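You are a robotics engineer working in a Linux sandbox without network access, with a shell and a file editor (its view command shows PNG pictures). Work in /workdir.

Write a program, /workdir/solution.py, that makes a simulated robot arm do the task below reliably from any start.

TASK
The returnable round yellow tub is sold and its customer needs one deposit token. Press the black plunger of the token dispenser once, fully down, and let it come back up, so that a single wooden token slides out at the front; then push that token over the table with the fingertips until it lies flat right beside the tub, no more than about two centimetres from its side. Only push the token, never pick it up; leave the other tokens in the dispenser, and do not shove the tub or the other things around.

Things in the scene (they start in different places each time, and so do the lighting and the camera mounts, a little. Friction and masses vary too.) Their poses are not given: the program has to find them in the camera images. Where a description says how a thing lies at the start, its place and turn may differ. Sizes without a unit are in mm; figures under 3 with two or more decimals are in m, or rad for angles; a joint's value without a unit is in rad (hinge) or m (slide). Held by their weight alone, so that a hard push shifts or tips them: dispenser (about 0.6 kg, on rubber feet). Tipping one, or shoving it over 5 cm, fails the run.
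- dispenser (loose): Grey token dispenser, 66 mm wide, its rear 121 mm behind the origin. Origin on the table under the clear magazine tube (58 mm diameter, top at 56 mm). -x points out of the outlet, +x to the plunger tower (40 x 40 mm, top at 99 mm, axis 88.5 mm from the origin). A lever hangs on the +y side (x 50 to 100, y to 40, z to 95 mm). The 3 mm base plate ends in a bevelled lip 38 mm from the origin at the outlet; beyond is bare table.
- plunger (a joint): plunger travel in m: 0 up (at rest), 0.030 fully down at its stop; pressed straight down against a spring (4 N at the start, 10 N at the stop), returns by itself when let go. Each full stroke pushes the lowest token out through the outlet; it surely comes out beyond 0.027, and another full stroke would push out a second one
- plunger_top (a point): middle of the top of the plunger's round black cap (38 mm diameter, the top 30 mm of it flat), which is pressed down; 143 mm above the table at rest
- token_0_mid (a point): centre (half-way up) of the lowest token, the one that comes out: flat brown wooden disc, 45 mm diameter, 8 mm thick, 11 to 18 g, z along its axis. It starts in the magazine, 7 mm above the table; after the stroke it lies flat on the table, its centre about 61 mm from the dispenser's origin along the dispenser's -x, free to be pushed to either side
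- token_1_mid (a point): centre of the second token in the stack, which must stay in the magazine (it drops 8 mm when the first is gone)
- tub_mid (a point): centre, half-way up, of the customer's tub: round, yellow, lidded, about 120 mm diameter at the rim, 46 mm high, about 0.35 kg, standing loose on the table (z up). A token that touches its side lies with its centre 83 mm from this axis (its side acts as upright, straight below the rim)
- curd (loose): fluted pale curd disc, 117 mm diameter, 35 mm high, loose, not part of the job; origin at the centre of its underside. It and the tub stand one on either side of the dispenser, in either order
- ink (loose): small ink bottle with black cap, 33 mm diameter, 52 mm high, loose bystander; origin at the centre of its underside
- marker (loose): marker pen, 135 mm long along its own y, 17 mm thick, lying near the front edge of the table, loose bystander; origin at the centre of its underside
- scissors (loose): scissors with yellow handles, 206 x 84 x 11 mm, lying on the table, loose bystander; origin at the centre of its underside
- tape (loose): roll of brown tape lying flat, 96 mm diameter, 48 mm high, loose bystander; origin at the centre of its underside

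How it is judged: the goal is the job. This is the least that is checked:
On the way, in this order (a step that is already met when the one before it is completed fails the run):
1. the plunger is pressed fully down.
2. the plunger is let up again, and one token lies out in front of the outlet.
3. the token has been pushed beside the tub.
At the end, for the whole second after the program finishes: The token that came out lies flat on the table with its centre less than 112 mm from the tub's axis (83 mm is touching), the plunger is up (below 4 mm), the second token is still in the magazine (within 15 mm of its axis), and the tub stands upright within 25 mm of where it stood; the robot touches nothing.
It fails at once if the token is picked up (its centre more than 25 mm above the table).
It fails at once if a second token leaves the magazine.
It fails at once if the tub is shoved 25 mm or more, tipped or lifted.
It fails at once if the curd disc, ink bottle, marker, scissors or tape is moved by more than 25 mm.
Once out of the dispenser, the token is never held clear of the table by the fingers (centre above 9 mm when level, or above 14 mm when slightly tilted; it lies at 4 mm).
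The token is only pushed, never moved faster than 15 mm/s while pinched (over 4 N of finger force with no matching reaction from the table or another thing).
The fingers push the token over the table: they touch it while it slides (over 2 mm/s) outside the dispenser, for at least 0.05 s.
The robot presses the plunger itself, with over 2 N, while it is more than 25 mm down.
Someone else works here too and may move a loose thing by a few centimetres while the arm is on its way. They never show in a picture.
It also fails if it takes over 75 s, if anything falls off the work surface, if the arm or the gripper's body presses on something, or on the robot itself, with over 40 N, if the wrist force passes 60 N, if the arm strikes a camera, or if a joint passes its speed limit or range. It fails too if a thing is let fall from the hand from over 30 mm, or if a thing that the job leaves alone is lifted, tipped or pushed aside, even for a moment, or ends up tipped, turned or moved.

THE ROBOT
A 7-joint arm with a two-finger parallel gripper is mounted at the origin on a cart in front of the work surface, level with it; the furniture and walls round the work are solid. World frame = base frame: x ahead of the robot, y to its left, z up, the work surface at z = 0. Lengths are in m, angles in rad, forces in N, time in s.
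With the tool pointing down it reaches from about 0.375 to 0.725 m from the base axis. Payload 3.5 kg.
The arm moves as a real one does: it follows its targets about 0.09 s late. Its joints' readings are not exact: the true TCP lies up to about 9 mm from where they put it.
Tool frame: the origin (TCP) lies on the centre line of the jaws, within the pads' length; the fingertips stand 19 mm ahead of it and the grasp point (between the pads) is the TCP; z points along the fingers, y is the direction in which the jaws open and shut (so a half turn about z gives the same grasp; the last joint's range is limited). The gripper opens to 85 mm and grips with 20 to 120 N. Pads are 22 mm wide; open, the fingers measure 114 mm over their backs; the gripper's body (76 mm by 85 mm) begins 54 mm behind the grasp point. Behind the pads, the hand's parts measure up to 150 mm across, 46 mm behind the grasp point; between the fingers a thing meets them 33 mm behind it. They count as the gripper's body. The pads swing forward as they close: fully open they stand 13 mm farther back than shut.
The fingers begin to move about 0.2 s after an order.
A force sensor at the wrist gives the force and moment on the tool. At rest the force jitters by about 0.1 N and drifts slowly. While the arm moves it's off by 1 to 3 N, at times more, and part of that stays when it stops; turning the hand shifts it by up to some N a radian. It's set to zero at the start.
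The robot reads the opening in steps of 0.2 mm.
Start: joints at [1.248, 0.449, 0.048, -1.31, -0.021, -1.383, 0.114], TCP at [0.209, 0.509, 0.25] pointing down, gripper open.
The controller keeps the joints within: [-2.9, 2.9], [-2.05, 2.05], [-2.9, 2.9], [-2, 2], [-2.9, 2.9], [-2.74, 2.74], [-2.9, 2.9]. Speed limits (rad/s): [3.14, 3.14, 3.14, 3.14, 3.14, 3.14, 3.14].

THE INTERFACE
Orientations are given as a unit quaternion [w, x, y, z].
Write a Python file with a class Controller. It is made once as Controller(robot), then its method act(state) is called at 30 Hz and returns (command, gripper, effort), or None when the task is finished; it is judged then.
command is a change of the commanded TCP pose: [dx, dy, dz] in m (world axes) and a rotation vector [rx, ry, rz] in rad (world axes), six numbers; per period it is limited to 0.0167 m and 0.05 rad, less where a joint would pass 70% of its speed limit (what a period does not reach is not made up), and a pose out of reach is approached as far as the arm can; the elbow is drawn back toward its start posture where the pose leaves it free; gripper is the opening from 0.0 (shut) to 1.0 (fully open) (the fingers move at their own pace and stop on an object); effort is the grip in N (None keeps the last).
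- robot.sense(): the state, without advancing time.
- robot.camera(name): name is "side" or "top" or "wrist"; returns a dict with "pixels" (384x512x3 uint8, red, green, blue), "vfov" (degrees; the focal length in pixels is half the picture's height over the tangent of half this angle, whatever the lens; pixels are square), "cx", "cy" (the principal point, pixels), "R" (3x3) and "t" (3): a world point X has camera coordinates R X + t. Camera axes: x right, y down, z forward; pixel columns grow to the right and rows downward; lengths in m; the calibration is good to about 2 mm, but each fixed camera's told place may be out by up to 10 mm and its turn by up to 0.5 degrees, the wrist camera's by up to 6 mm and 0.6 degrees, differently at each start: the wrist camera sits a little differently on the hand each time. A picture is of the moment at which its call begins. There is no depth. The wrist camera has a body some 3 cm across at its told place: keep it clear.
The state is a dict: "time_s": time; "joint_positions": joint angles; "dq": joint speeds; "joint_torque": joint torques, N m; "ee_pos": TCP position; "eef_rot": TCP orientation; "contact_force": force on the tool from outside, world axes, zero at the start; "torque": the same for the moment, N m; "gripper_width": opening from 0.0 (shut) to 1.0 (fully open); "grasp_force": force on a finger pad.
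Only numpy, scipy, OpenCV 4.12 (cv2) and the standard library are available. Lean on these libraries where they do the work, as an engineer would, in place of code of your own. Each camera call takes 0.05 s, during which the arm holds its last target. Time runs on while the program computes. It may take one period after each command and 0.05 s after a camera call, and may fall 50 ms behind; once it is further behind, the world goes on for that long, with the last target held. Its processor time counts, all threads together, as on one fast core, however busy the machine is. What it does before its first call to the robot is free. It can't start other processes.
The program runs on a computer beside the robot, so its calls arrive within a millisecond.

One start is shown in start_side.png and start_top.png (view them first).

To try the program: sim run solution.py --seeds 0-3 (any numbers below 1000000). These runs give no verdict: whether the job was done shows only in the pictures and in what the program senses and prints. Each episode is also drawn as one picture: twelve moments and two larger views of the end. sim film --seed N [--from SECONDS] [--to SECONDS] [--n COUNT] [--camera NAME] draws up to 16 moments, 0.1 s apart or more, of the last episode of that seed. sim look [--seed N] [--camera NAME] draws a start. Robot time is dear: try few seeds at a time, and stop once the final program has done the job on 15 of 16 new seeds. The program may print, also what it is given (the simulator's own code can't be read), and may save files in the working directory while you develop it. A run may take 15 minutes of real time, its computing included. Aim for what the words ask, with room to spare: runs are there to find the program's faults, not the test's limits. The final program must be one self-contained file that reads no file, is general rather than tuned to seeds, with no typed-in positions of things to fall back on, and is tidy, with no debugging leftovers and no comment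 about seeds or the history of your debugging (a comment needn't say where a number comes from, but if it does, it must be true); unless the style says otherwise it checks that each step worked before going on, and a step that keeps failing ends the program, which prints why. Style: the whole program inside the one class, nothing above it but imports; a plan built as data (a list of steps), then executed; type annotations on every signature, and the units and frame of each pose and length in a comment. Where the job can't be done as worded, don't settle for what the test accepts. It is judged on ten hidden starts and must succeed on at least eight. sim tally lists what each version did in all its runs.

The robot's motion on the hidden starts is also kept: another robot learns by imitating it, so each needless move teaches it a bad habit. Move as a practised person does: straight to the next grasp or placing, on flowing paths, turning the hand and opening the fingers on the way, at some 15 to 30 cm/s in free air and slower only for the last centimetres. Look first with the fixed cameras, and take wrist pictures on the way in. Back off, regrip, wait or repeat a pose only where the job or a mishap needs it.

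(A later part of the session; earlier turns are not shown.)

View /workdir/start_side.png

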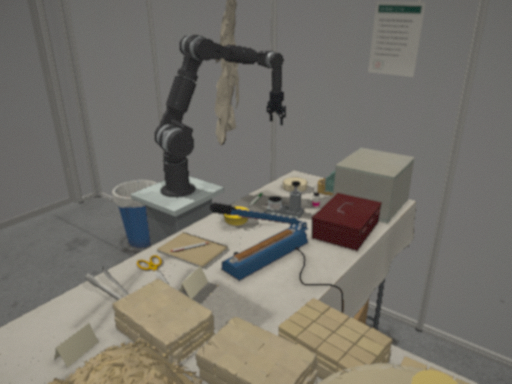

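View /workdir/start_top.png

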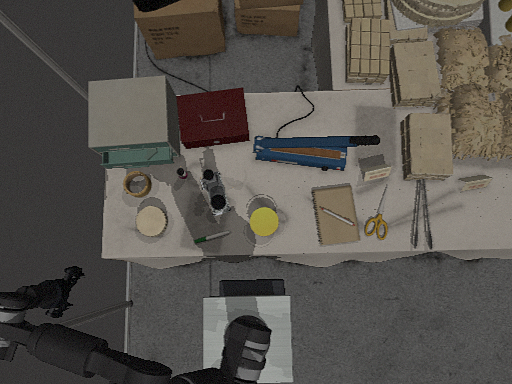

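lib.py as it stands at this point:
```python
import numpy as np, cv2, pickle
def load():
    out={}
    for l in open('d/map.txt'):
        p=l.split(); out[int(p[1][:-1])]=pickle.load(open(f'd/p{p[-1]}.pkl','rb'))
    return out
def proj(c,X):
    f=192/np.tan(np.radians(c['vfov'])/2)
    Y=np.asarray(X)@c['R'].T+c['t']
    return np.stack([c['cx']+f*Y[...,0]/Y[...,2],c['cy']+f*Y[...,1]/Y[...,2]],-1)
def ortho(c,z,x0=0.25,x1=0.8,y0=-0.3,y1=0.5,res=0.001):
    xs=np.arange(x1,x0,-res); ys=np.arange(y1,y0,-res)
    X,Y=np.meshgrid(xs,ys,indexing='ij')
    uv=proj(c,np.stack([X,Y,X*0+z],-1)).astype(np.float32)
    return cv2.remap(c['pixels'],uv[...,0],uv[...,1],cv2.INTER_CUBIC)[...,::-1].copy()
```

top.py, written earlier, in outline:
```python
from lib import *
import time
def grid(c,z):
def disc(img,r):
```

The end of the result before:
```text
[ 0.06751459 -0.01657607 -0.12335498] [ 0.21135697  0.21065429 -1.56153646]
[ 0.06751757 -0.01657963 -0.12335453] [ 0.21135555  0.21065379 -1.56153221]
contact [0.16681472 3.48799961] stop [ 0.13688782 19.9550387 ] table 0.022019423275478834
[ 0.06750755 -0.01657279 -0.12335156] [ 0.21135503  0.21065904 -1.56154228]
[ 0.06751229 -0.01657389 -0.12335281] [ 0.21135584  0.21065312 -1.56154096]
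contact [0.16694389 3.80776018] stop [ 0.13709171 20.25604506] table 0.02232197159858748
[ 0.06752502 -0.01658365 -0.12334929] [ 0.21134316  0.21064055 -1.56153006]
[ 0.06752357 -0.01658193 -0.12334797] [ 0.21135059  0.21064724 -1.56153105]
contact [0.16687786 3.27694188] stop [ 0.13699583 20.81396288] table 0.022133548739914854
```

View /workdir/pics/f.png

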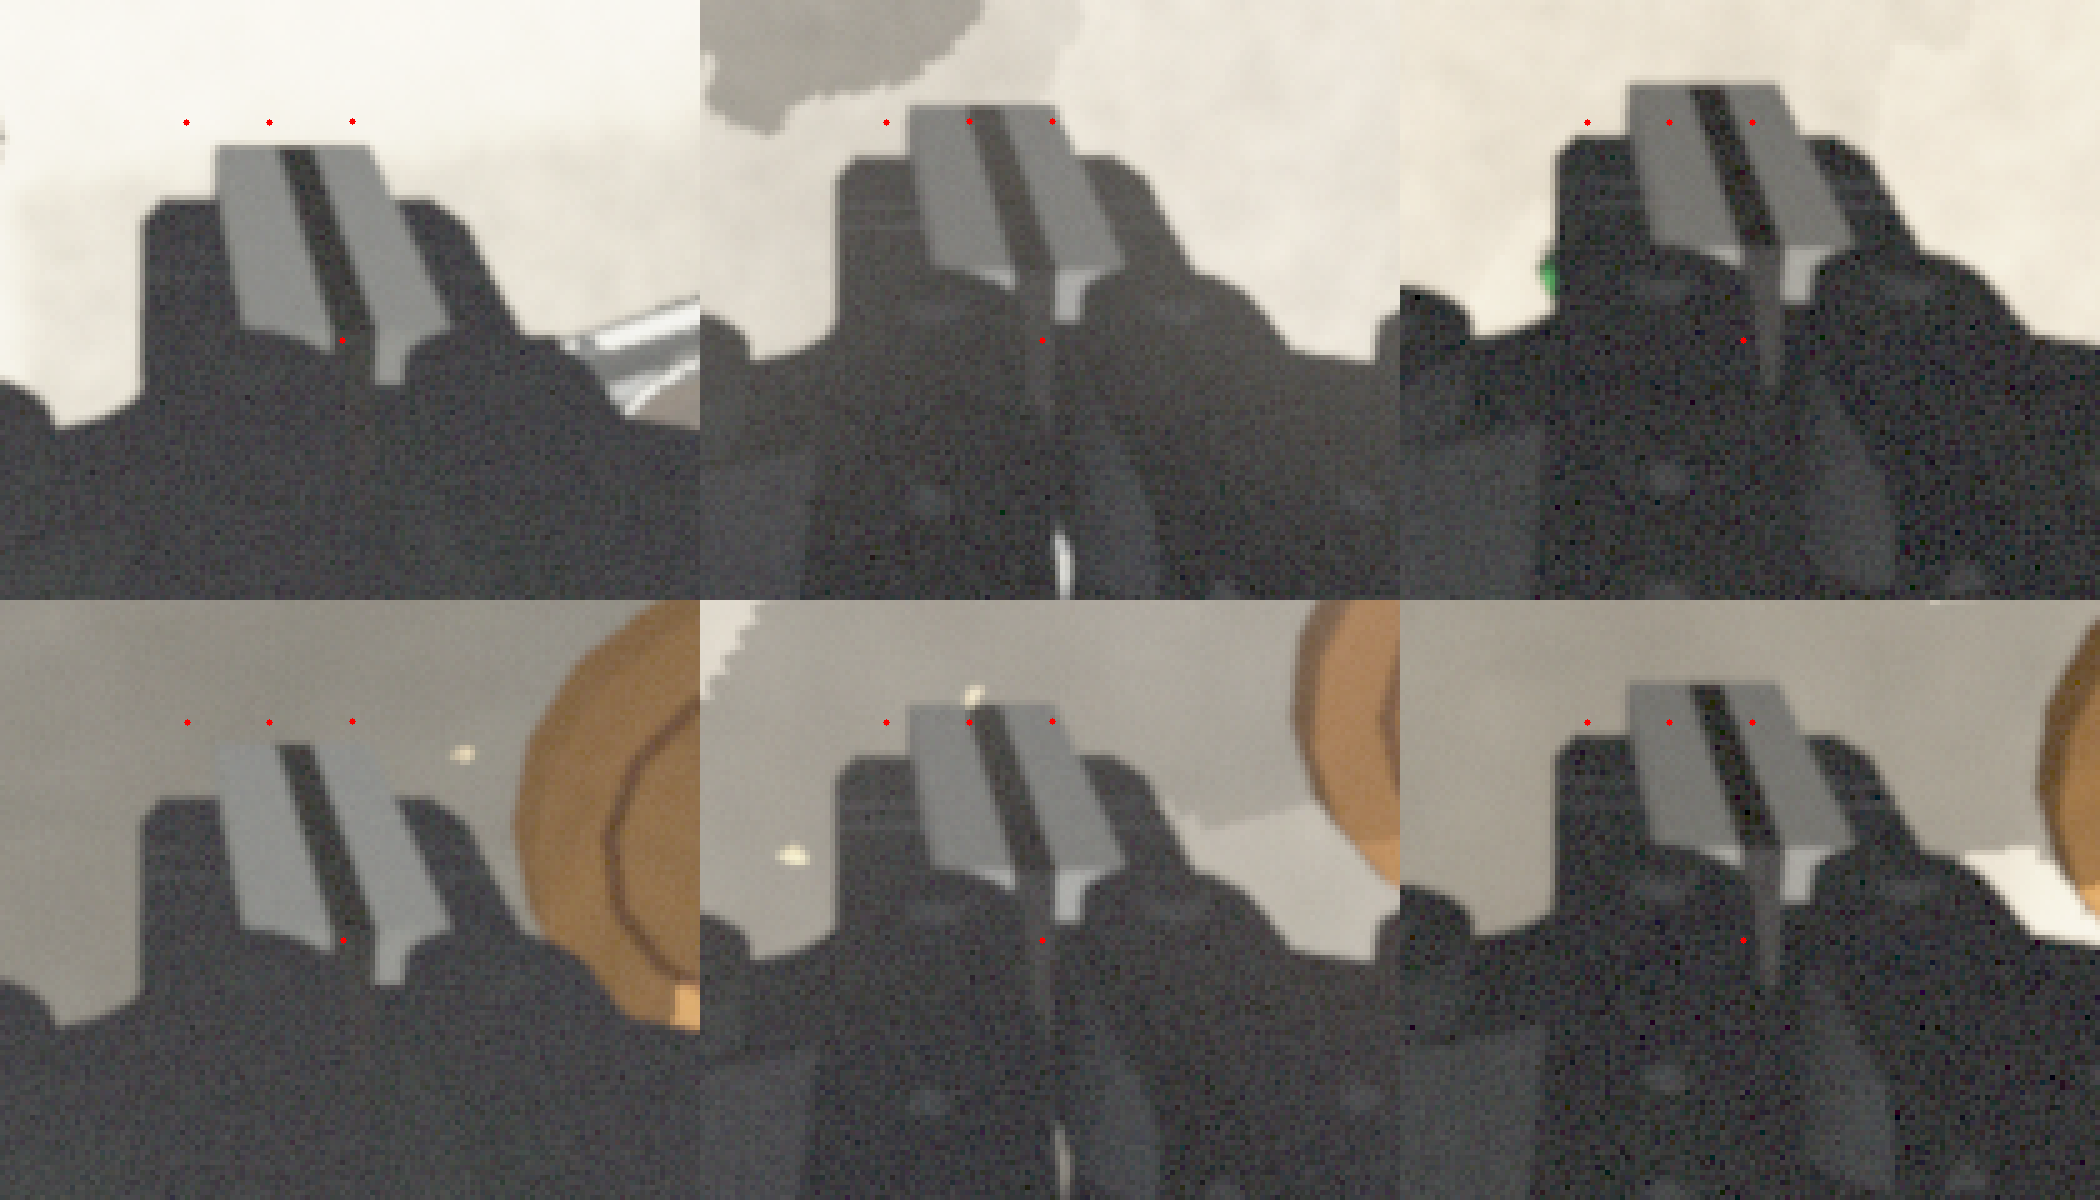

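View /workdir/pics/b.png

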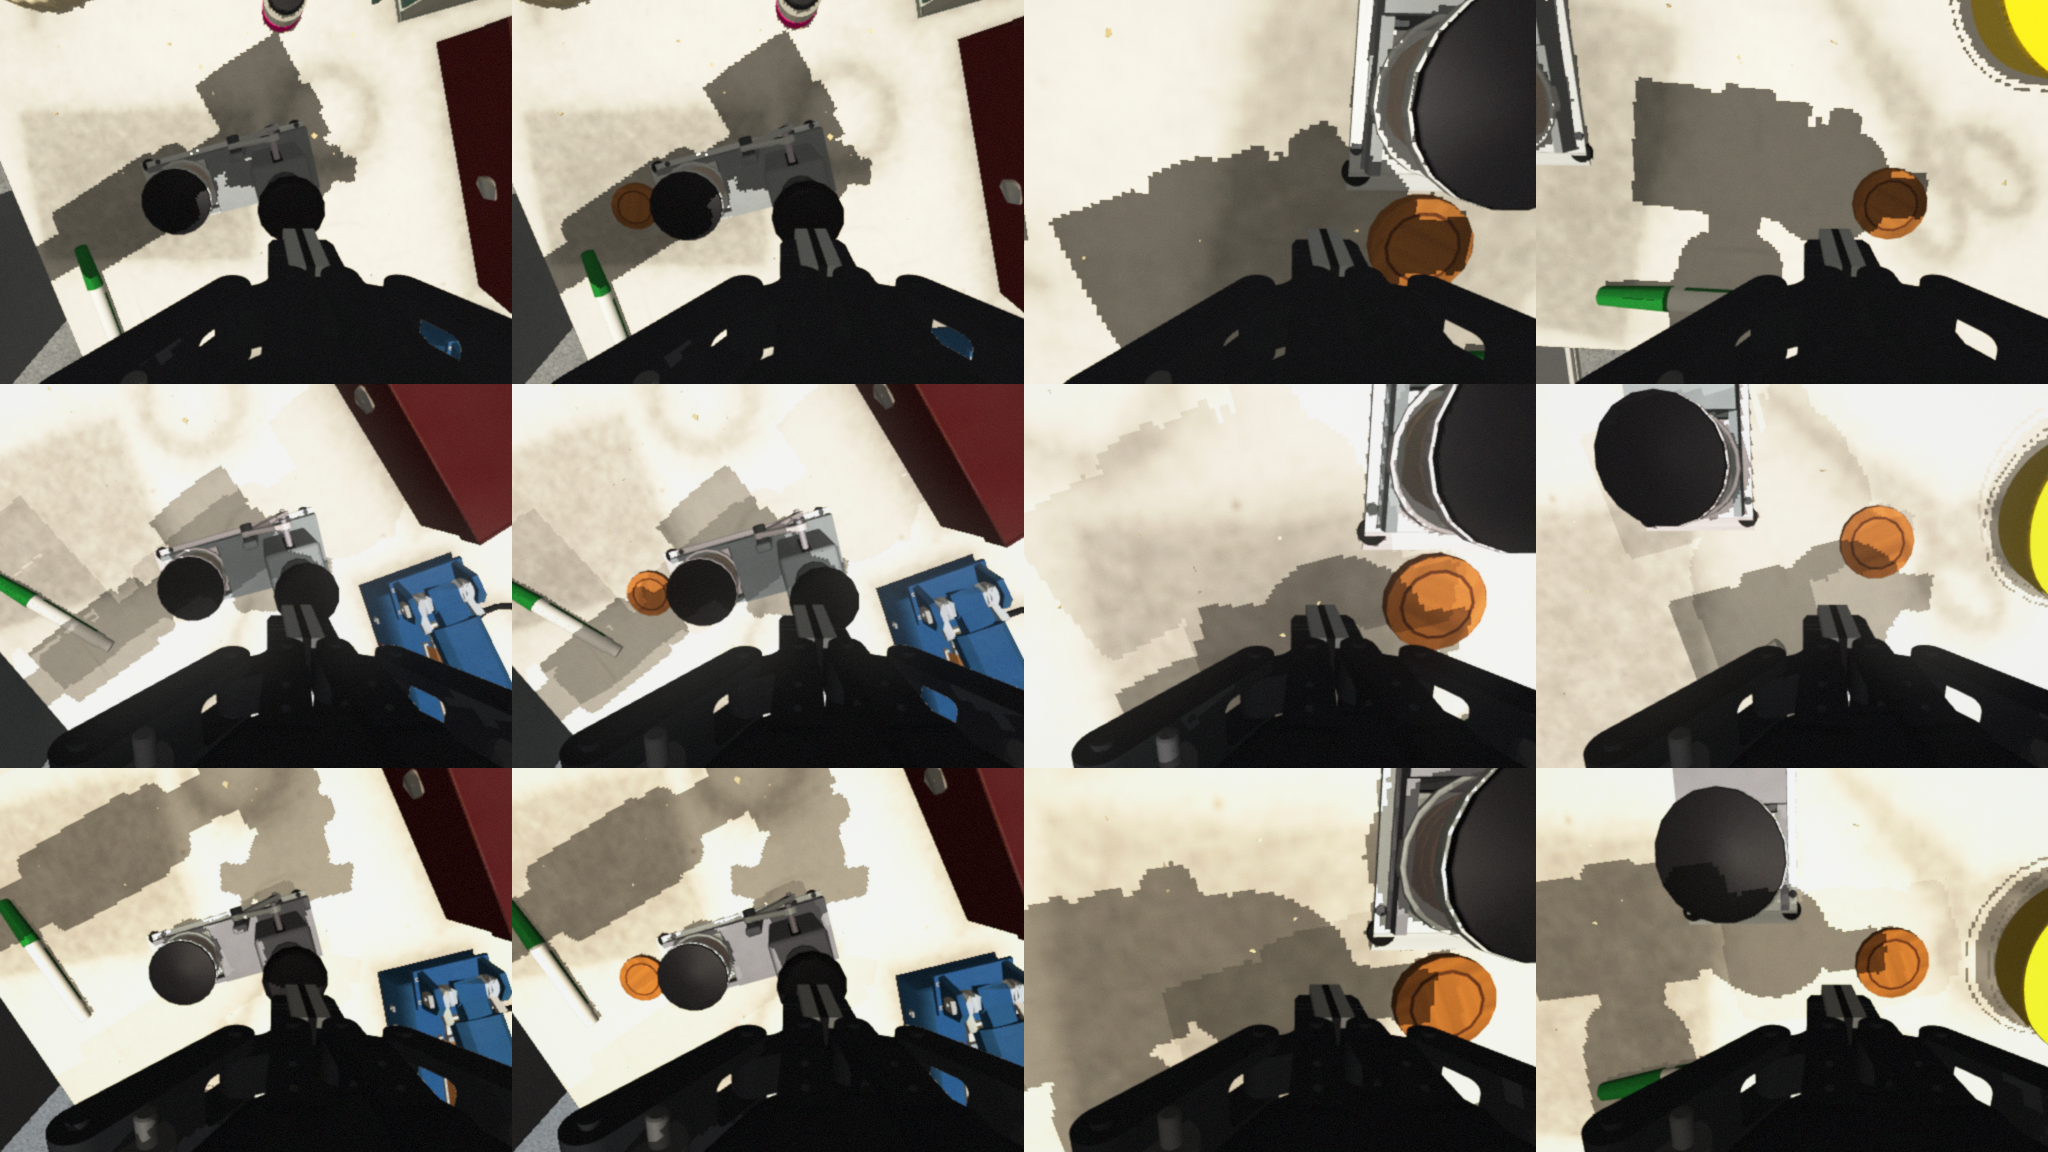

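```bash
cd /workdir; cat > vis.py <<'E'
from lib import *
from scipy.spatial.transform import Rotation as Ro
np.set_printoptions(precision=4,suppress=True,linewidth=170)
def K(c):
    f=192/np.tan(np.radians(c['vfov'])/2); return np.array([[f,0,c['cx']],[0,f,c['cy']],[0,0,1]])
def rim(c,F,cen,reach,res,z,r):
    m=int(r/res)+4; k=int(reach/res); n=m+k
    H=K(c)@np.c_[c['R'][:,1]*res,c['R'][:,0]*res,c['R']@np.r_[cen-n*res,z]+c['t']]
    v=cv2.warpPerspective(F,H,(2*n+1,)*2,flags=cv2.INTER_LINEAR|cv2.WARP_INVERSE_MAP,borderValue=float('nan'))
    g=np.nan_to_num(np.dstack(np.gradient(cv2.GaussianBlur(v,(5,5),1.0))))
    g/=np.sqrt((g**2).sum(-1,keepdims=True)+0.1**2)
    o=np.dstack(np.mgrid[-m:m+1,-m:m+1]).astype(np.float32); d=np.linalg.norm(o,axis=2,keepdims=True)+1e-6
    w=np.exp(-0.5*((d-r/res)/1.0)**2); return cv2.matchTemplate(g.astype(np.float32),(-o/d*w/w.sum()).astype(np.float32),cv2.TM_CCORR),k
def peak(s,k,cen,res):
    i=np.unravel_index(s.argmax(),s.shape); return cen+(np.array(i)-k)*res,s[i]
def dark(c): return -np.log(c['pixels'].max(-1).astype(np.float32)+10)
def col(c,lo,hi):
    h=cv2.cvtColor(cv2.blur(c['pixels'],(3,3)),cv2.COLOR_RGB2HSV); return cv2.inRange(h,lo,hi).astype(np.float32)/255
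def tipfix(pics):
    W=[(st,c) for ph,n,st,c in pics if n=='wrist' and ph=='app' and st['gripper_width']<0.01][:4]
    g=np.max([c['pixels'].max(-1) for st,c in W],0); st,c=W[-1]
    R=Ro.from_quat(st['eef_rot'][[1,2,3,0]]).as_matrix(); X=st['ee_pos']+R@[.011,0,.019]
    u=proj(c,X); a,b=u.astype(int); w=g[b-25:b+25,a-40:a+40]; m=w<0.6*np.median(w[:5])
    top=np.argmax(m.sum(1)>20); mid=np.flatnonzero(m[top+1]).mean()
    d=np.array([a-40+mid,b-25+top-.5])-u; return np.r_[d,0]*(c['R']@X+c['t'])[2]/K(c)[0,0]
if __name__=='__main__':
  import top
  for n in ('497933','518529','507441'):
    log,pics=pickle.load(open(f'd/e{n}.pkl','rb')); fix=tipfix(pics); print('fix',fix)
    b,_,tub,_=top.find(pics[0][3]); e=np.array([np.cos(b[1]),np.sin(b[1])])
    for ph,name,st,c in pics:
      c=dict(c); dz=0; res=0.002
      if name=='wrist': c['t']=c['t']+fix; dz=0.004; res=0.001
      out=''
      for nm,F,cen,z,rs in (('lid',dark(c),b[2:],.056,np.arange(.026,.033,.0005)),('cap',dark(c),b[2:]+.0885*e,.141,np.arange(.016,.022,.0005)),('tok',col(c,(5,110,30),(19,255,255)),b[2:]-.061*e,.006,np.arange(.02,.026,.0005)),('tubl',col(c,(21,130,40),(40,255,255)),tub,.046,np.arange(.05,.062,.001)),('tubb',col(c,(21,130,40),(40,255,255)),tub,.0,np.arange(.044,.062,.001))):
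        r=[(*peak(*rim(c,F,cen,.03,res,z+dz,r),cen,res),r) for r in rs]; p,s,r=max(r,key=lambda x:x[1])
        out+=(' %s %6.1f %6.1f r%.1f s%.2f |'%(nm,*(p*1000),r*1000,s) if s>.12 else ' '*32+'|')
      print('%-5s %-5s %5.2f'%(ph,name,st['time_s']),out)
E
python3 vis.py
```

```text
fix [0.0021 0.0021 0.    ]
      top    0.00  lid  466.0  132.0 r30.5 s0.79 | cap  556.4  138.6 r19.5 s0.80 |                                | tubl  546.0 -154.0 r51.0 s0.87 | tubb  554.0 -158.0 r53.0 s0.86 |
      wrist  0.05                                 |                                |                                |                                |                                |
app   wrist  0.45                                 |                                |                                |                                |                                |
app   wrist  0.80                                 |                                |                                |                                |                                |
app   wrist  1.15                                 |                                |                                |                                |                                |
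app   wrist  1.50  lid  466.0  164.0 r28.5 s0.22 |                                |                                |                                |                                |
app   wrist  1.85  lid  476.0  159.0 r26.0 s0.27 |                                |                                |                                |                                |
app   wrist  2.20  lid  452.0  164.0 r33.0 s0.30 | cap  553.4  146.6 r21.0 s0.38 |                                |                                |                                |
app   wrist  2.55  lid  471.0  141.0 r28.0 s0.60 | cap  559.4  146.6 r19.0 s0.55 |                                |                                |                                |
app   wrist  2.90  lid  471.0  141.0 r28.0 s0.87 | cap  558.4  145.6 r19.5 s0.71 |                                |                                |                                |
app   wrist  3.25  lid  471.0  141.0 r28.0 s0.89 | cap  559.4  145.6 r19.0 s0.74 |                                |                                |                                |
hover wrist  3.57  lid  471.0  141.0 r28.0 s0.90 | cap  559.4  146.6 r18.5 s0.75 |                                |                                |                                |
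hover top    3.62  lid  468.0  138.0 r27.0 s0.84 | cap  556.4  138.6 r18.0 s0.58 |                                | tubl  546.0 -154.0 r51.0 s0.87 | tubb  554.0 -158.0 r53.0 s0.86 |
down  wrist  6.20  lid  471.0  141.0 r28.0 s0.89 | cap  558.4  158.6 r16.0 s0.57 | tok  409.1  137.8 r23.0 s0.62 |                                |                                |
up    wrist  7.05  lid  471.0  141.0 r28.0 s0.90 | cap  559.4  145.6 r19.0 s0.68 | tok  408.1  137.8 r22.5 s0.69 |                                |                                |
over  wrist  7.37  lid  471.0  141.0 r28.0 s0.90 | cap  559.4  146.6 r18.5 s0.66 | tok  409.1  137.8 r23.0 s0.69 |                                |                                |
over  wrist  7.68  lid  472.0  141.0 r28.0 s0.88 | cap  560.4  145.6 r19.0 s0.87 | tok  410.1  137.8 r23.0 s0.71 |                                |                                |
over  wrist  8.00  lid  473.0  142.0 r27.5 s0.66 | cap  560.4  145.6 r19.5 s0.86 | tok  410.1  138.8 r22.0 s0.73 |                                |                                |
over  wrist  8.32  lid  474.0  141.0 r27.5 s0.82 | cap  543.4  168.6 r17.0 s0.43 | tok  412.1  138.8 r22.5 s0.45 |                                |                                |
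over  wrist  8.63  lid  474.0  141.0 r28.0 s0.87 | cap  531.4  168.6 r16.0 s0.16 | tok  413.1  137.8 r22.5 s0.76 |                                |                                |
over  wrist  8.95  lid  474.0  141.0 r28.0 s0.78 |                                | tok  412.1  137.8 r22.5 s0.87 |                                |                                |
desc  wrist  9.27  lid  474.0  141.0 r28.0 s0.79 |                                | tok  413.1  137.8 r22.5 s0.87 |                                |                                |
desc  wrist  9.58  lid  474.0  141.0 r28.0 s0.82 |                                | tok  413.1  137.8 r22.5 s0.87 |                                |                                |
desc  wrist  9.90  lid  474.0  142.0 r27.5 s0.64 |                                | tok  413.1  138.8 r22.5 s0.85 |                                |                                |
touch wrist 11.88  lid  474.0  144.0 r26.5 s0.32 |                                | tok  414.1  138.8 r22.5 s0.74 |                                |                                |
push  wrist 12.73  lid  474.0  142.0 r27.5 s0.38 |                                | tok  413.1  135.8 r23.0 s0.60 |                                |                                |
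push  wrist 13.28  lid  474.0  141.0 r28.0 s0.66 |                                |                                |                                |                                |
push  wrist 13.83  lid  474.0  137.0 r26.5 s0.30 |                                |                                |                                |                                |
push  wrist 14.38                                 |                                |                                |                                |                                |
push  wrist 14.93                                 |                                |                                |                                |                                |
push  wrist 14.98                                 |                                |                                |                                |                                |
push  top   15.03  lid  468.0  134.0 r30.0 s0.65 | cap  556.4  140.6 r19.5 s0.79 |                                | tubl  546.0 -154.0 r51.0 s0.87 | tubb  554.0 -158.0 r53.0 s0.86 |
push  wrist 15.78  lid  482.0  107.0 r28.5 s0.13 |                                |                                | tubl  547.0 -129.0 r50.0 s0.13 | tubb  547.0 -151.0 r44.0 s0.20 |
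fix [ 0.0012 -0.0011  0.    ]
      top    0.00  lid  524.0   42.0 r28.5 s0.88 | cap  607.5   21.1 r19.0 s0.87 |                                | tubl  436.0 -168.0 r50.0 s0.84 | tubb  440.0 -172.0 r50.0 s0.87 |
      wrist  0.05                                 |                                |                                |                                |                                |
app   wrist  0.47                                 |                                |                                |                                |                                |
app   wrist  0.82                                 |                                |                                |                                |                                |
app   wrist  1.18                                 |                                |                                |                                |                                |
app   wrist  1.52                                 |                                |                                |                                |                                |
app   wrist  1.88  lid  531.0   41.0 r29.0 s0.40 |                                |                                |                                |                                |
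app   wrist  2.23  lid  533.0   39.0 r28.5 s0.40 | cap  584.5   47.1 r20.5 s0.16 |                                |                                |                                |
app   wrist  2.58  lid  532.0   35.0 r30.0 s0.51 | cap  616.5   19.1 r19.5 s0.54 |                                |                                |                                |
app   wrist  2.92  lid  535.0   37.0 r27.0 s0.92 | cap  618.5   18.1 r18.0 s0.74 |                                |                                |                                |
app   wrist  3.27  lid  535.0   36.0 r27.0 s0.92 | cap  619.5   17.1 r18.0 s0.68 |                                |                                |                                |
hover wrist  3.59  lid  535.0   36.0 r27.0 s0.92 | cap  619.5   17.1 r18.0 s0.67 |                                |                                |                                |
hover top    3.64  lid  524.0   42.0 r28.0 s0.84 | cap  603.5   19.1 r16.0 s0.63 |                                | tubl  436.0 -168.0 r50.0 s0.84 | tubb  440.0 -172.0 r50.0 s0.87 |
down  wrist  6.22  lid  536.0   37.0 r27.0 s0.92 | cap  618.5   30.1 r16.0 s0.54 | tok  476.1   51.8 r22.0 s0.68 |                                |                                |
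up    wrist  7.08  lid  535.0   36.0 r27.5 s0.91 | cap  619.5   17.1 r18.0 s0.61 | tok  476.1   50.8 r22.0 s0.75 |                                |                                |
over  wrist  7.39  lid  536.0   36.0 r27.0 s0.90 | cap  619.5   17.1 r18.0 s0.67 | tok  476.1   50.8 r22.0 s0.74 |                                |                                |
over  wrist  7.71  lid  536.0   37.0 r27.0 s0.86 | cap  618.5   17.1 r18.5 s0.87 | tok  476.1   51.8 r22.0 s0.79 |                                |                                |
over  wrist  8.03  lid  535.0   37.0 r27.5 s0.63 | cap  618.5   18.1 r18.5 s0.80 | tok  477.1   52.8 r21.5 s0.67 |                                |                                |
over  wrist  8.34  lid  535.0   38.0 r27.0 s0.90 | cap  605.5   48.1 r18.0 s0.42 | tok  479.1   53.8 r20.5 s0.40 |                                |                                |
over  wrist  8.66  lid  535.0   38.0 r27.0 s0.89 |                                | tok  476.1   52.8 r22.0 s0.87 |                                |                                |
over  wrist  8.97  lid  535.0   39.0 r27.0 s0.88 |                                | tok  476.1   53.8 r21.5 s0.88 |                                |                                |
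desc  wrist  9.29  lid  535.0   39.0 r27.0 s0.89 |                                | tok  476.1   53.8 r21.5 s0.88 |                                |                                |
desc  wrist  9.61  lid  535.0   40.0 r26.5 s0.83 |                                | tok  477.1   53.8 r21.5 s0.88 |                                |                                |
desc  wrist  9.93  lid  535.0   41.0 r26.0 s0.46 |                                | tok  477.1   53.8 r21.5 s0.87 |                                |                                |
touch wrist 11.91  lid  536.0   42.0 r26.5 s0.26 |                                | tok  478.1   54.8 r22.0 s0.87 |                                |                                |
push  wrist 12.76  lid  535.0   41.0 r26.0 s0.33 |                                | tok  478.1   54.8 r22.0 s0.85 |                                |                                |
push  wrist 13.31  lid  535.0   39.0 r26.0 s0.60 |                                | tok  474.1   34.8 r21.5 s0.78 |                                |                                |
push  wrist 13.86  lid  533.0   36.0 r26.0 s0.60 |                                |                                |                                |                                |
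push  wrist 14.41  lid  532.0   33.0 r26.0 s0.41 |                                |                                |                                |                                |
push  wrist 14.96  lid  532.0   32.0 r26.5 s0.29 |                                |                                |                                |                                |
push  wrist 15.01  lid  532.0   32.0 r26.5 s0.29 |                                |                                |                                |                                |
push  top   15.06  lid  526.0   44.0 r26.5 s0.68 | cap  607.5   21.1 r19.0 s0.86 |                                | tubl  436.0 -168.0 r50.0 s0.84 | tubb  440.0 -172.0 r50.0 s0.87 |
push  wrist 15.81  lid  532.0   34.0 r26.5 s0.84 |                                |                                | tubl  464.0 -155.0 r50.0 s0.17 | tubb  448.0 -174.0 r45.0 s0.31 |
fix [ 0.0032 -0.0034  0.    ]
      top    0.00  lid  500.0   38.0 r29.0 s0.87 | cap  585.4   26.2 r19.0 s0.87 |                                | tubl  412.0 -154.0 r50.0 s0.86 | tubb  416.0 -158.0 r51.0 s0.87 |
      wrist  0.05                                 |                                |                                |                                |                                |
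app   wrist  0.50                                 |                                |                                |                                |                                |
app   wrist  0.85                                 |                                |                                |                                |                                |
app   wrist  1.20                                 |                                |                                |                                |                                |
app   wrist  1.55                                 |                                |                                |                                |                                |
app   wrist  1.90  lid  530.0   67.0 r29.0 s0.29 |                                |                                |                                |                                |
app   wrist  2.25  lid  500.0   64.0 r27.0 s0.27 | cap  559.4   52.2 r16.5 s0.32 |                                |                                |                                |
app   wrist  2.60  lid  503.0   36.0 r27.5 s0.46 | cap  585.4   24.2 r21.5 s0.36 |                                |                                |                                |
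app   wrist  2.95  lid  504.0   35.0 r27.5 s0.84 | cap  587.4   53.2 r16.5 s0.51 |                                |                                |                                |
app   wrist  3.30  lid  504.0   35.0 r27.5 s0.84 | cap  590.4   24.2 r18.5 s0.64 |                                |                                |                                |
hover wrist  3.62  lid  504.0   35.0 r27.5 s0.85 | cap  590.4   25.2 r18.0 s0.66 |                                |                                |                                |
hover top    3.67  lid  500.0   36.0 r28.0 s0.84 | cap  585.4   28.2 r20.0 s0.63 |                                | tubl  412.0 -154.0 r50.0 s0.86 | tubb  416.0 -158.0 r51.0 s0.87 |
down  wrist  6.25  lid  505.0   36.0 r27.5 s0.84 | cap  591.4   37.2 r16.0 s0.56 | tok  443.8   43.5 r22.5 s0.65 |                                |                                |
up    wrist  7.10  lid  504.0   35.0 r27.5 s0.83 | cap  591.4   25.2 r18.0 s0.60 | tok  443.8   43.5 r22.0 s0.72 |                                |                                |
over  wrist  7.42  lid  505.0   35.0 r27.5 s0.84 | cap  590.4   25.2 r18.0 s0.59 | tok  443.8   43.5 r22.0 s0.73 |                                |                                |
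over  wrist  7.73  lid  505.0   35.0 r27.5 s0.70 | cap  590.4   24.2 r19.0 s0.80 | tok  443.8   43.5 r22.0 s0.76 |                                |                                |
over  wrist  8.05  lid  505.0   35.0 r27.5 s0.52 | cap  590.4   24.2 r19.5 s0.88 | tok  444.8   43.5 r21.5 s0.53 |                                |                                |
over  wrist  8.37  lid  505.0   35.0 r27.5 s0.79 | cap  577.4   54.2 r17.0 s0.54 |                                |                                | tubb  417.0 -158.0 r44.0 s0.15 |
over  wrist  8.68  lid  505.0   35.0 r27.5 s0.84 | cap  566.4   54.2 r16.0 s0.14 | tok  444.8   42.5 r22.0 s0.77 |                                |                                |
over  wrist  9.00  lid  504.0   35.0 r27.5 s0.85 |                                | tok  443.8   42.5 r22.0 s0.88 |                                |                                |
desc  wrist  9.32  lid  504.0   35.0 r27.5 s0.84 |                                | tok  443.8   42.5 r22.0 s0.88 |                                |                                |
desc  wrist  9.63  lid  504.0   36.0 r27.5 s0.83 |                                | tok  443.8   43.5 r22.0 s0.86 |                                |                                |
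desc  wrist  9.95  lid  504.0   38.0 r26.5 s0.47 |                                | tok  444.8   43.5 r22.5 s0.87 |                                |                                |
touch wrist 11.93  lid  505.0   39.0 r26.5 s0.27 |                                | tok  444.8   44.5 r22.5 s0.68 |                                |                                |
push  wrist 12.78  lid  504.0   39.0 r26.0 s0.30 |                                | tok  444.8   43.5 r22.5 s0.73 |                                |                                |
push  wrist 13.33  lid  504.0   36.0 r26.5 s0.54 |                                | tok  443.8   33.5 r21.5 s0.55 |                                |                                |
push  wrist 13.88  lid  504.0   34.0 r27.0 s0.65 |                                |                                |                                |                                |
push  wrist 14.43  lid  504.0   33.0 r26.5 s0.65 |                                |                                |                                |                                |
push  wrist 14.98  lid  503.0   31.0 r26.0 s0.49 |                                |                                |                                |                                |
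push  wrist 15.03  lid  503.0   31.0 r26.0 s0.48 |                                |                                |                                |                                |
push  top   15.08  lid  496.0   68.0 r26.0 s0.36 | cap  587.4   26.2 r19.5 s0.86 |                                | tubl  412.0 -154.0 r50.0 s0.86 | tubb  418.0 -158.0 r51.0 s0.87 |
push  wrist 15.83  lid  504.0   33.0 r27.5 s0.89 |                                |                                | tubl  434.0 -139.0 r50.0 s0.21 | tubb  416.0 -159.0 r46.0 s0.30 |
```

```bash
cd /workdir; cat > tubfit.py <<'E'
from vis import *
from scipy.optimize import least_squares
import top
D=load(); out=[]
def cont(c):
    m=col(c,(21,130,40),(40,255,255)).astype(np.uint8)
    cs,_=cv2.findContours(m,cv2.RETR_EXTERNAL,cv2.CHAIN_APPROX_NONE)
    if not cs: return np.zeros((0,2))
    p=max(cs,key=cv2.contourArea)[:,0]; return p[(p>1).all(1)&(p<[510,382]).all(1)]
def plane(c,p,z):
    o=-c['R'].T@c['t']; d=np.c_[p,np.ones(len(p))]@np.linalg.inv(K(c)).T@c['R']; return o[:2]+d[:,:2]*((z-o[2])/d[:,2:])
items=[(D[s]['wrist'],top.find(D[s]['top'])[2]) for s in (0,1,8,14,15)]
for n in ('497933','518529','507441'):
    log,pics=pickle.load(open(f'd/e{n}.pkl','rb')); c=dict(pics[-1][3]); c['t']=c['t']+tipfix(pics); items.append((c,top.find(pics[0][3])[2]))
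for c,tub in items:
    p=cont(c); a,b=plane(c,p,0.004),plane(c,p,0.05)
    f=lambda x:np.min([np.linalg.norm(a*(1-u)+b*u-x[:2],axis=1)-(x[2]*(1-u)+x[3]*u) for u in np.linspace(0,1,7)],0)
    r=least_squares(f,np.r_[tub,.046,.053],loss='cauchy',f_scale=.001); print(tub,r.x,np.median(abs(r.fun)),len(p))
    im=c['pixels'][...,::-1].copy(); im[p[:,1],p[:,0]]=(0,0,255); out.append(im)
cv2.imwrite('pics/b.png',np.vstack([np.hstack(out[:4]),np.hstack(out[4:])]))
E
python3 tubfit.py
```

View /workdir/pics/b.png

```text
[0.426 0.38 ] [0.4255 0.3723 0.0469 0.0522] 0.00036363038891979935 150
[0.396 0.414] [0.4001 0.4057 0.0306 0.0524] 0.0011110387426335813 319
[0.382 0.34 ] [0.3872 0.3418 0.0425 0.051 ] 0.001104761239002272 195
[0.408 0.366] [0.4141 0.3603 0.0339 0.0534] 0.0013842499084747162 270
[0.408 0.416] [0.409  0.4127 0.0405 0.0524] 0.0005927782972037429 188
[ 0.548 -0.154] [ 0.5507 -0.1528  0.0474  0.0561] 0.00012048238618115464 105
[ 0.436 -0.168] [ 0.4482 -0.1759  0.046   0.0542] 0.00013355150197031512 155
[ 0.414 -0.156] [ 0.4159 -0.1613  0.0474  0.0551] 0.00016776182442277549 161
```

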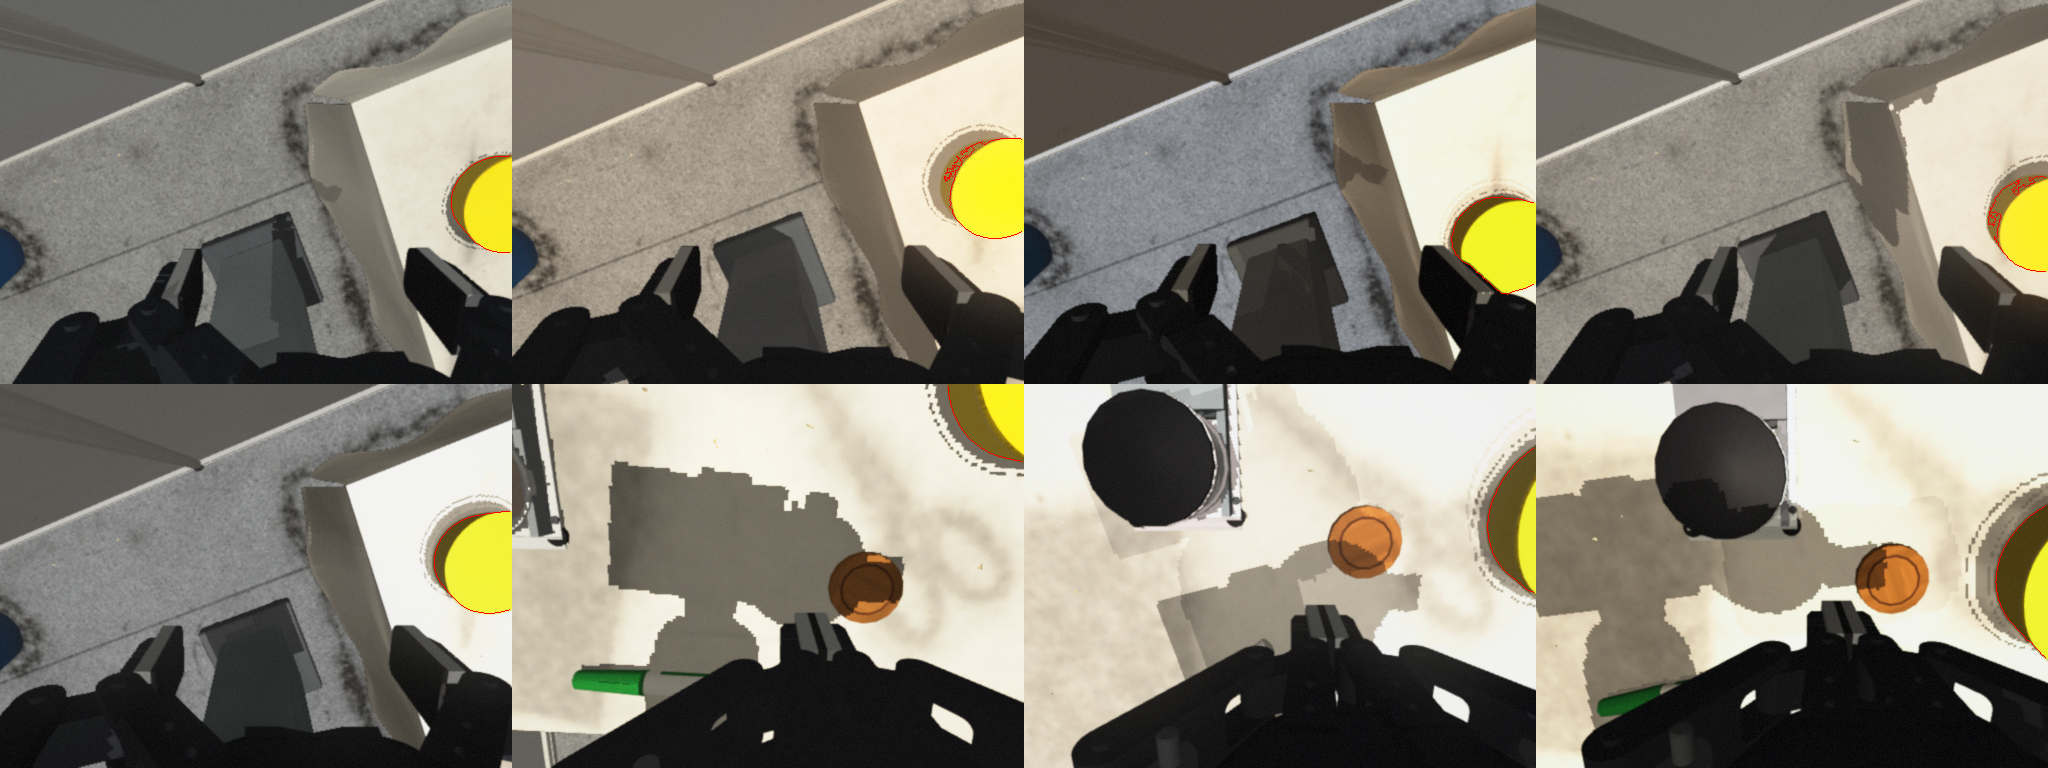

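```bash
cd /workdir; python3 -c "
from vis import *
D=load()
def h(c,u,v): p=cv2.blur(c['pixels'],(3,3)); return p[v,u],cv2.cvtColor(p,cv2.COLOR_RGB2HSV)[v,u]
for s,u,v in ((0,458,195),(1,442,175),(8,432,205),(14,458,205),(15,440,170)): print(s,'side',*h(D[s]['wrist'],u,v),'lid',*h(D[s]['wrist'],500,200),'shadow',*h(D[s]['wrist'],u-10,v))
for n in ('497933','518529','507441'):
    log,pics=pickle.load(open(f'd/e{n}.pkl','rb'))
    for k in (-1,-12):
      c=pics[k][3]; H=cv2.cvtColor(cv2.blur(c['pixels'],(3,3)),cv2.COLOR_RGB2HSV); m=(H[...,1]>100)&(H[...,2]>45)&(H[...,0]<40)
      print(np.bincount(H[m][:,0],minlength=40)[5:36]); print(np.percentile(H[m&(H[...,0]<18)],[5,50,95],axis=0).ravel())
ims=[]
for s in range(16):
    c=D[s]['top']; o=ortho(c,0.008,0.30,0.48,-0.08,0.24,0.00067); ims.append(cv2.resize(o,(480,270)))
    H=cv2.cvtColor(o,cv2.COLOR_BGR2HSV); m=(H[...,0]>45)&(H[...,0]<90)&(H[...,1]>90); print(s,m.sum()*.67**2,np.percentile(H[m],[10,50,90],axis=0).T.ravel())
cv2.imwrite('pics/b.png',np.vstack([np.hstack(ims[i:i+4]) for i in range(0,16,4)]))
"
```

View /workdir/pics/b.png

```text
0 side [119  99  32] [ 23 186 119] lid [249 234  32] [ 28 222 249] shadow [155 149 135] [ 21  33 155]
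1 side [161 129  59] [ 21 162 161] lid [254 248  32] [ 29 223 254] shadow [156 125  60] [ 20 157 156]
8 side [243 232 204] [ 22  41 243] lid [178 162  61] [ 26 168 178] shadow [243 244 229] [ 32  16 244]
14 side [136 112  57] [ 21 148 136] lid [253 240  39] [ 28 216 253] shadow [230 220 197] [ 21  37 230]
15 side [89 76 31] [ 23 166  89] lid [244 243  57] [ 30 195 244] shadow [173 164 146] [ 20  40 173]
[   0    0    0    0    0    0   37  263 1687 1900  238    3    0    0    0    0    0   66 1863  706   63   53   59   81 1829    0    0    0    0    0    0]
[ 12. 149.  59.  14. 182.  78.  15. 187. 197.]
[   0    0    0    0    0    0   12  152 1310 1476  213    2    0    0    0    0    0    0    0    0    0    0    0    0    0    0    0    0    0    0    0]
[ 12. 138.  61.  14. 182.  79.  15. 187. 201.]
[   0    0    0    0    0    0  113  815 1844 1295  107    0    0    0    0    0   11  752 2468  332   55   62   56   68  101 1254    0    0    0    0    0]
[ 12. 143. 107.  13. 173. 189.  14. 179. 224.]
[   0    0    0    0    0    0  107  799 1262  813   50    0    0    0    0    0    0    0    0    0    0    0    0    0    0    0    0    0    0    0    0]
[ 12.  138.5 110.   13.  174.  153.   14.  178.  229. ]
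[   0    0    0    0    0    0    4  216 1131 2455  157   35    2    0    0   14  135 2054 1187   67   24   43   51   62  102 1883    0    0    0    0    0]
[ 12.   154.95  77.    14.   197.   197.    14.   199.   218.  ]
[   0    0    0    0    0    0    0   36  487 2328  176   36    1    0    0    2    0    0    0    0    0    0    0    0    0    0    0    0    0    0    0]
[ 13. 150. 144.  14. 197. 204.  15. 199. 219.]
0 549.4536 [ 63.   65.   67.  119.3 157.  193.   55.   80.   95. ]
1 570.5519 [ 62.  64.  66. 113. 162. 192.  49.  74.  88.]
2 550.8003000000001 [ 62.   65.   66.  114.  159.  194.   57.   83.  107.4]
3 510.3993000000001 [ 63.  65.  67. 121. 163. 215.  54.  77.  96.]
4 532.8443000000001 [ 63.  65.  66. 122. 160. 191.  64.  91. 114.]
5 509.0526000000001 [ 62.  64.  66. 121. 160. 197.  59.  87. 113.]
6 467.3049000000001 [ 62.  64.  66. 105. 130. 145.  64.  82.  96.]
7 534.6399000000001 [ 62.  65.  67. 125. 166. 212.  45.  71.  89.]
8 516.6839000000001 [ 59.  63.  64. 115. 160. 212.  56.  91. 112.]
9 528.3553 [ 63.  65.  67. 121. 164. 201.  51.  84. 103.]
10 441.2687000000001 [ 60.  62.  64. 100. 122. 139.  67.  88. 101.]
11 570.5519 [ 62.  64.  66. 108. 151. 184.  48.  79.  88.]
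12 500.52350000000007 [ 63.  65.  67. 120. 174. 219.  57.  76.  96.]
13 475.3851000000001 [ 62.  63.  65. 104. 125. 141.  66.  85. 100.]
14 546.7602 [ 63.  64.  67. 120. 157. 200.  43.  85. 103.]
15 438.1264000000001 [ 62.   64.   65.  103.  121.  138.5  74.  100.  116. ]
```

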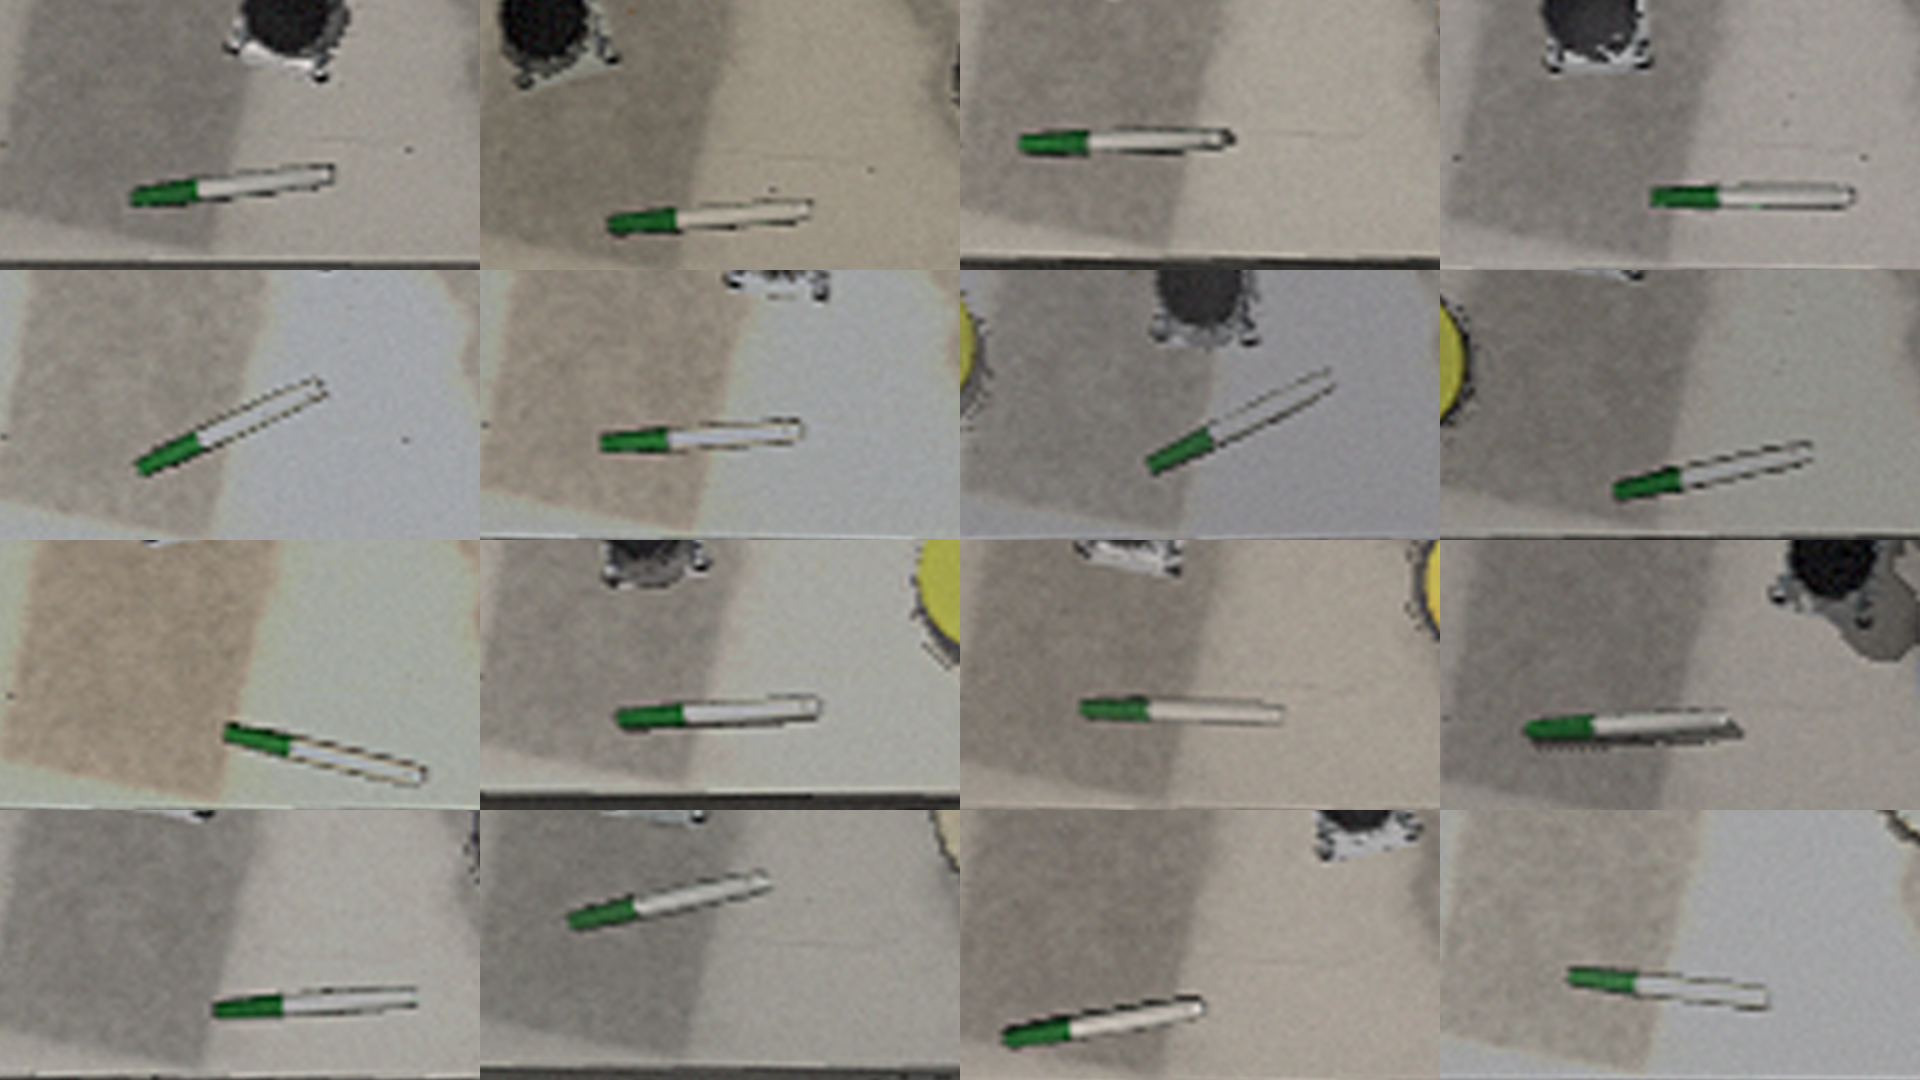

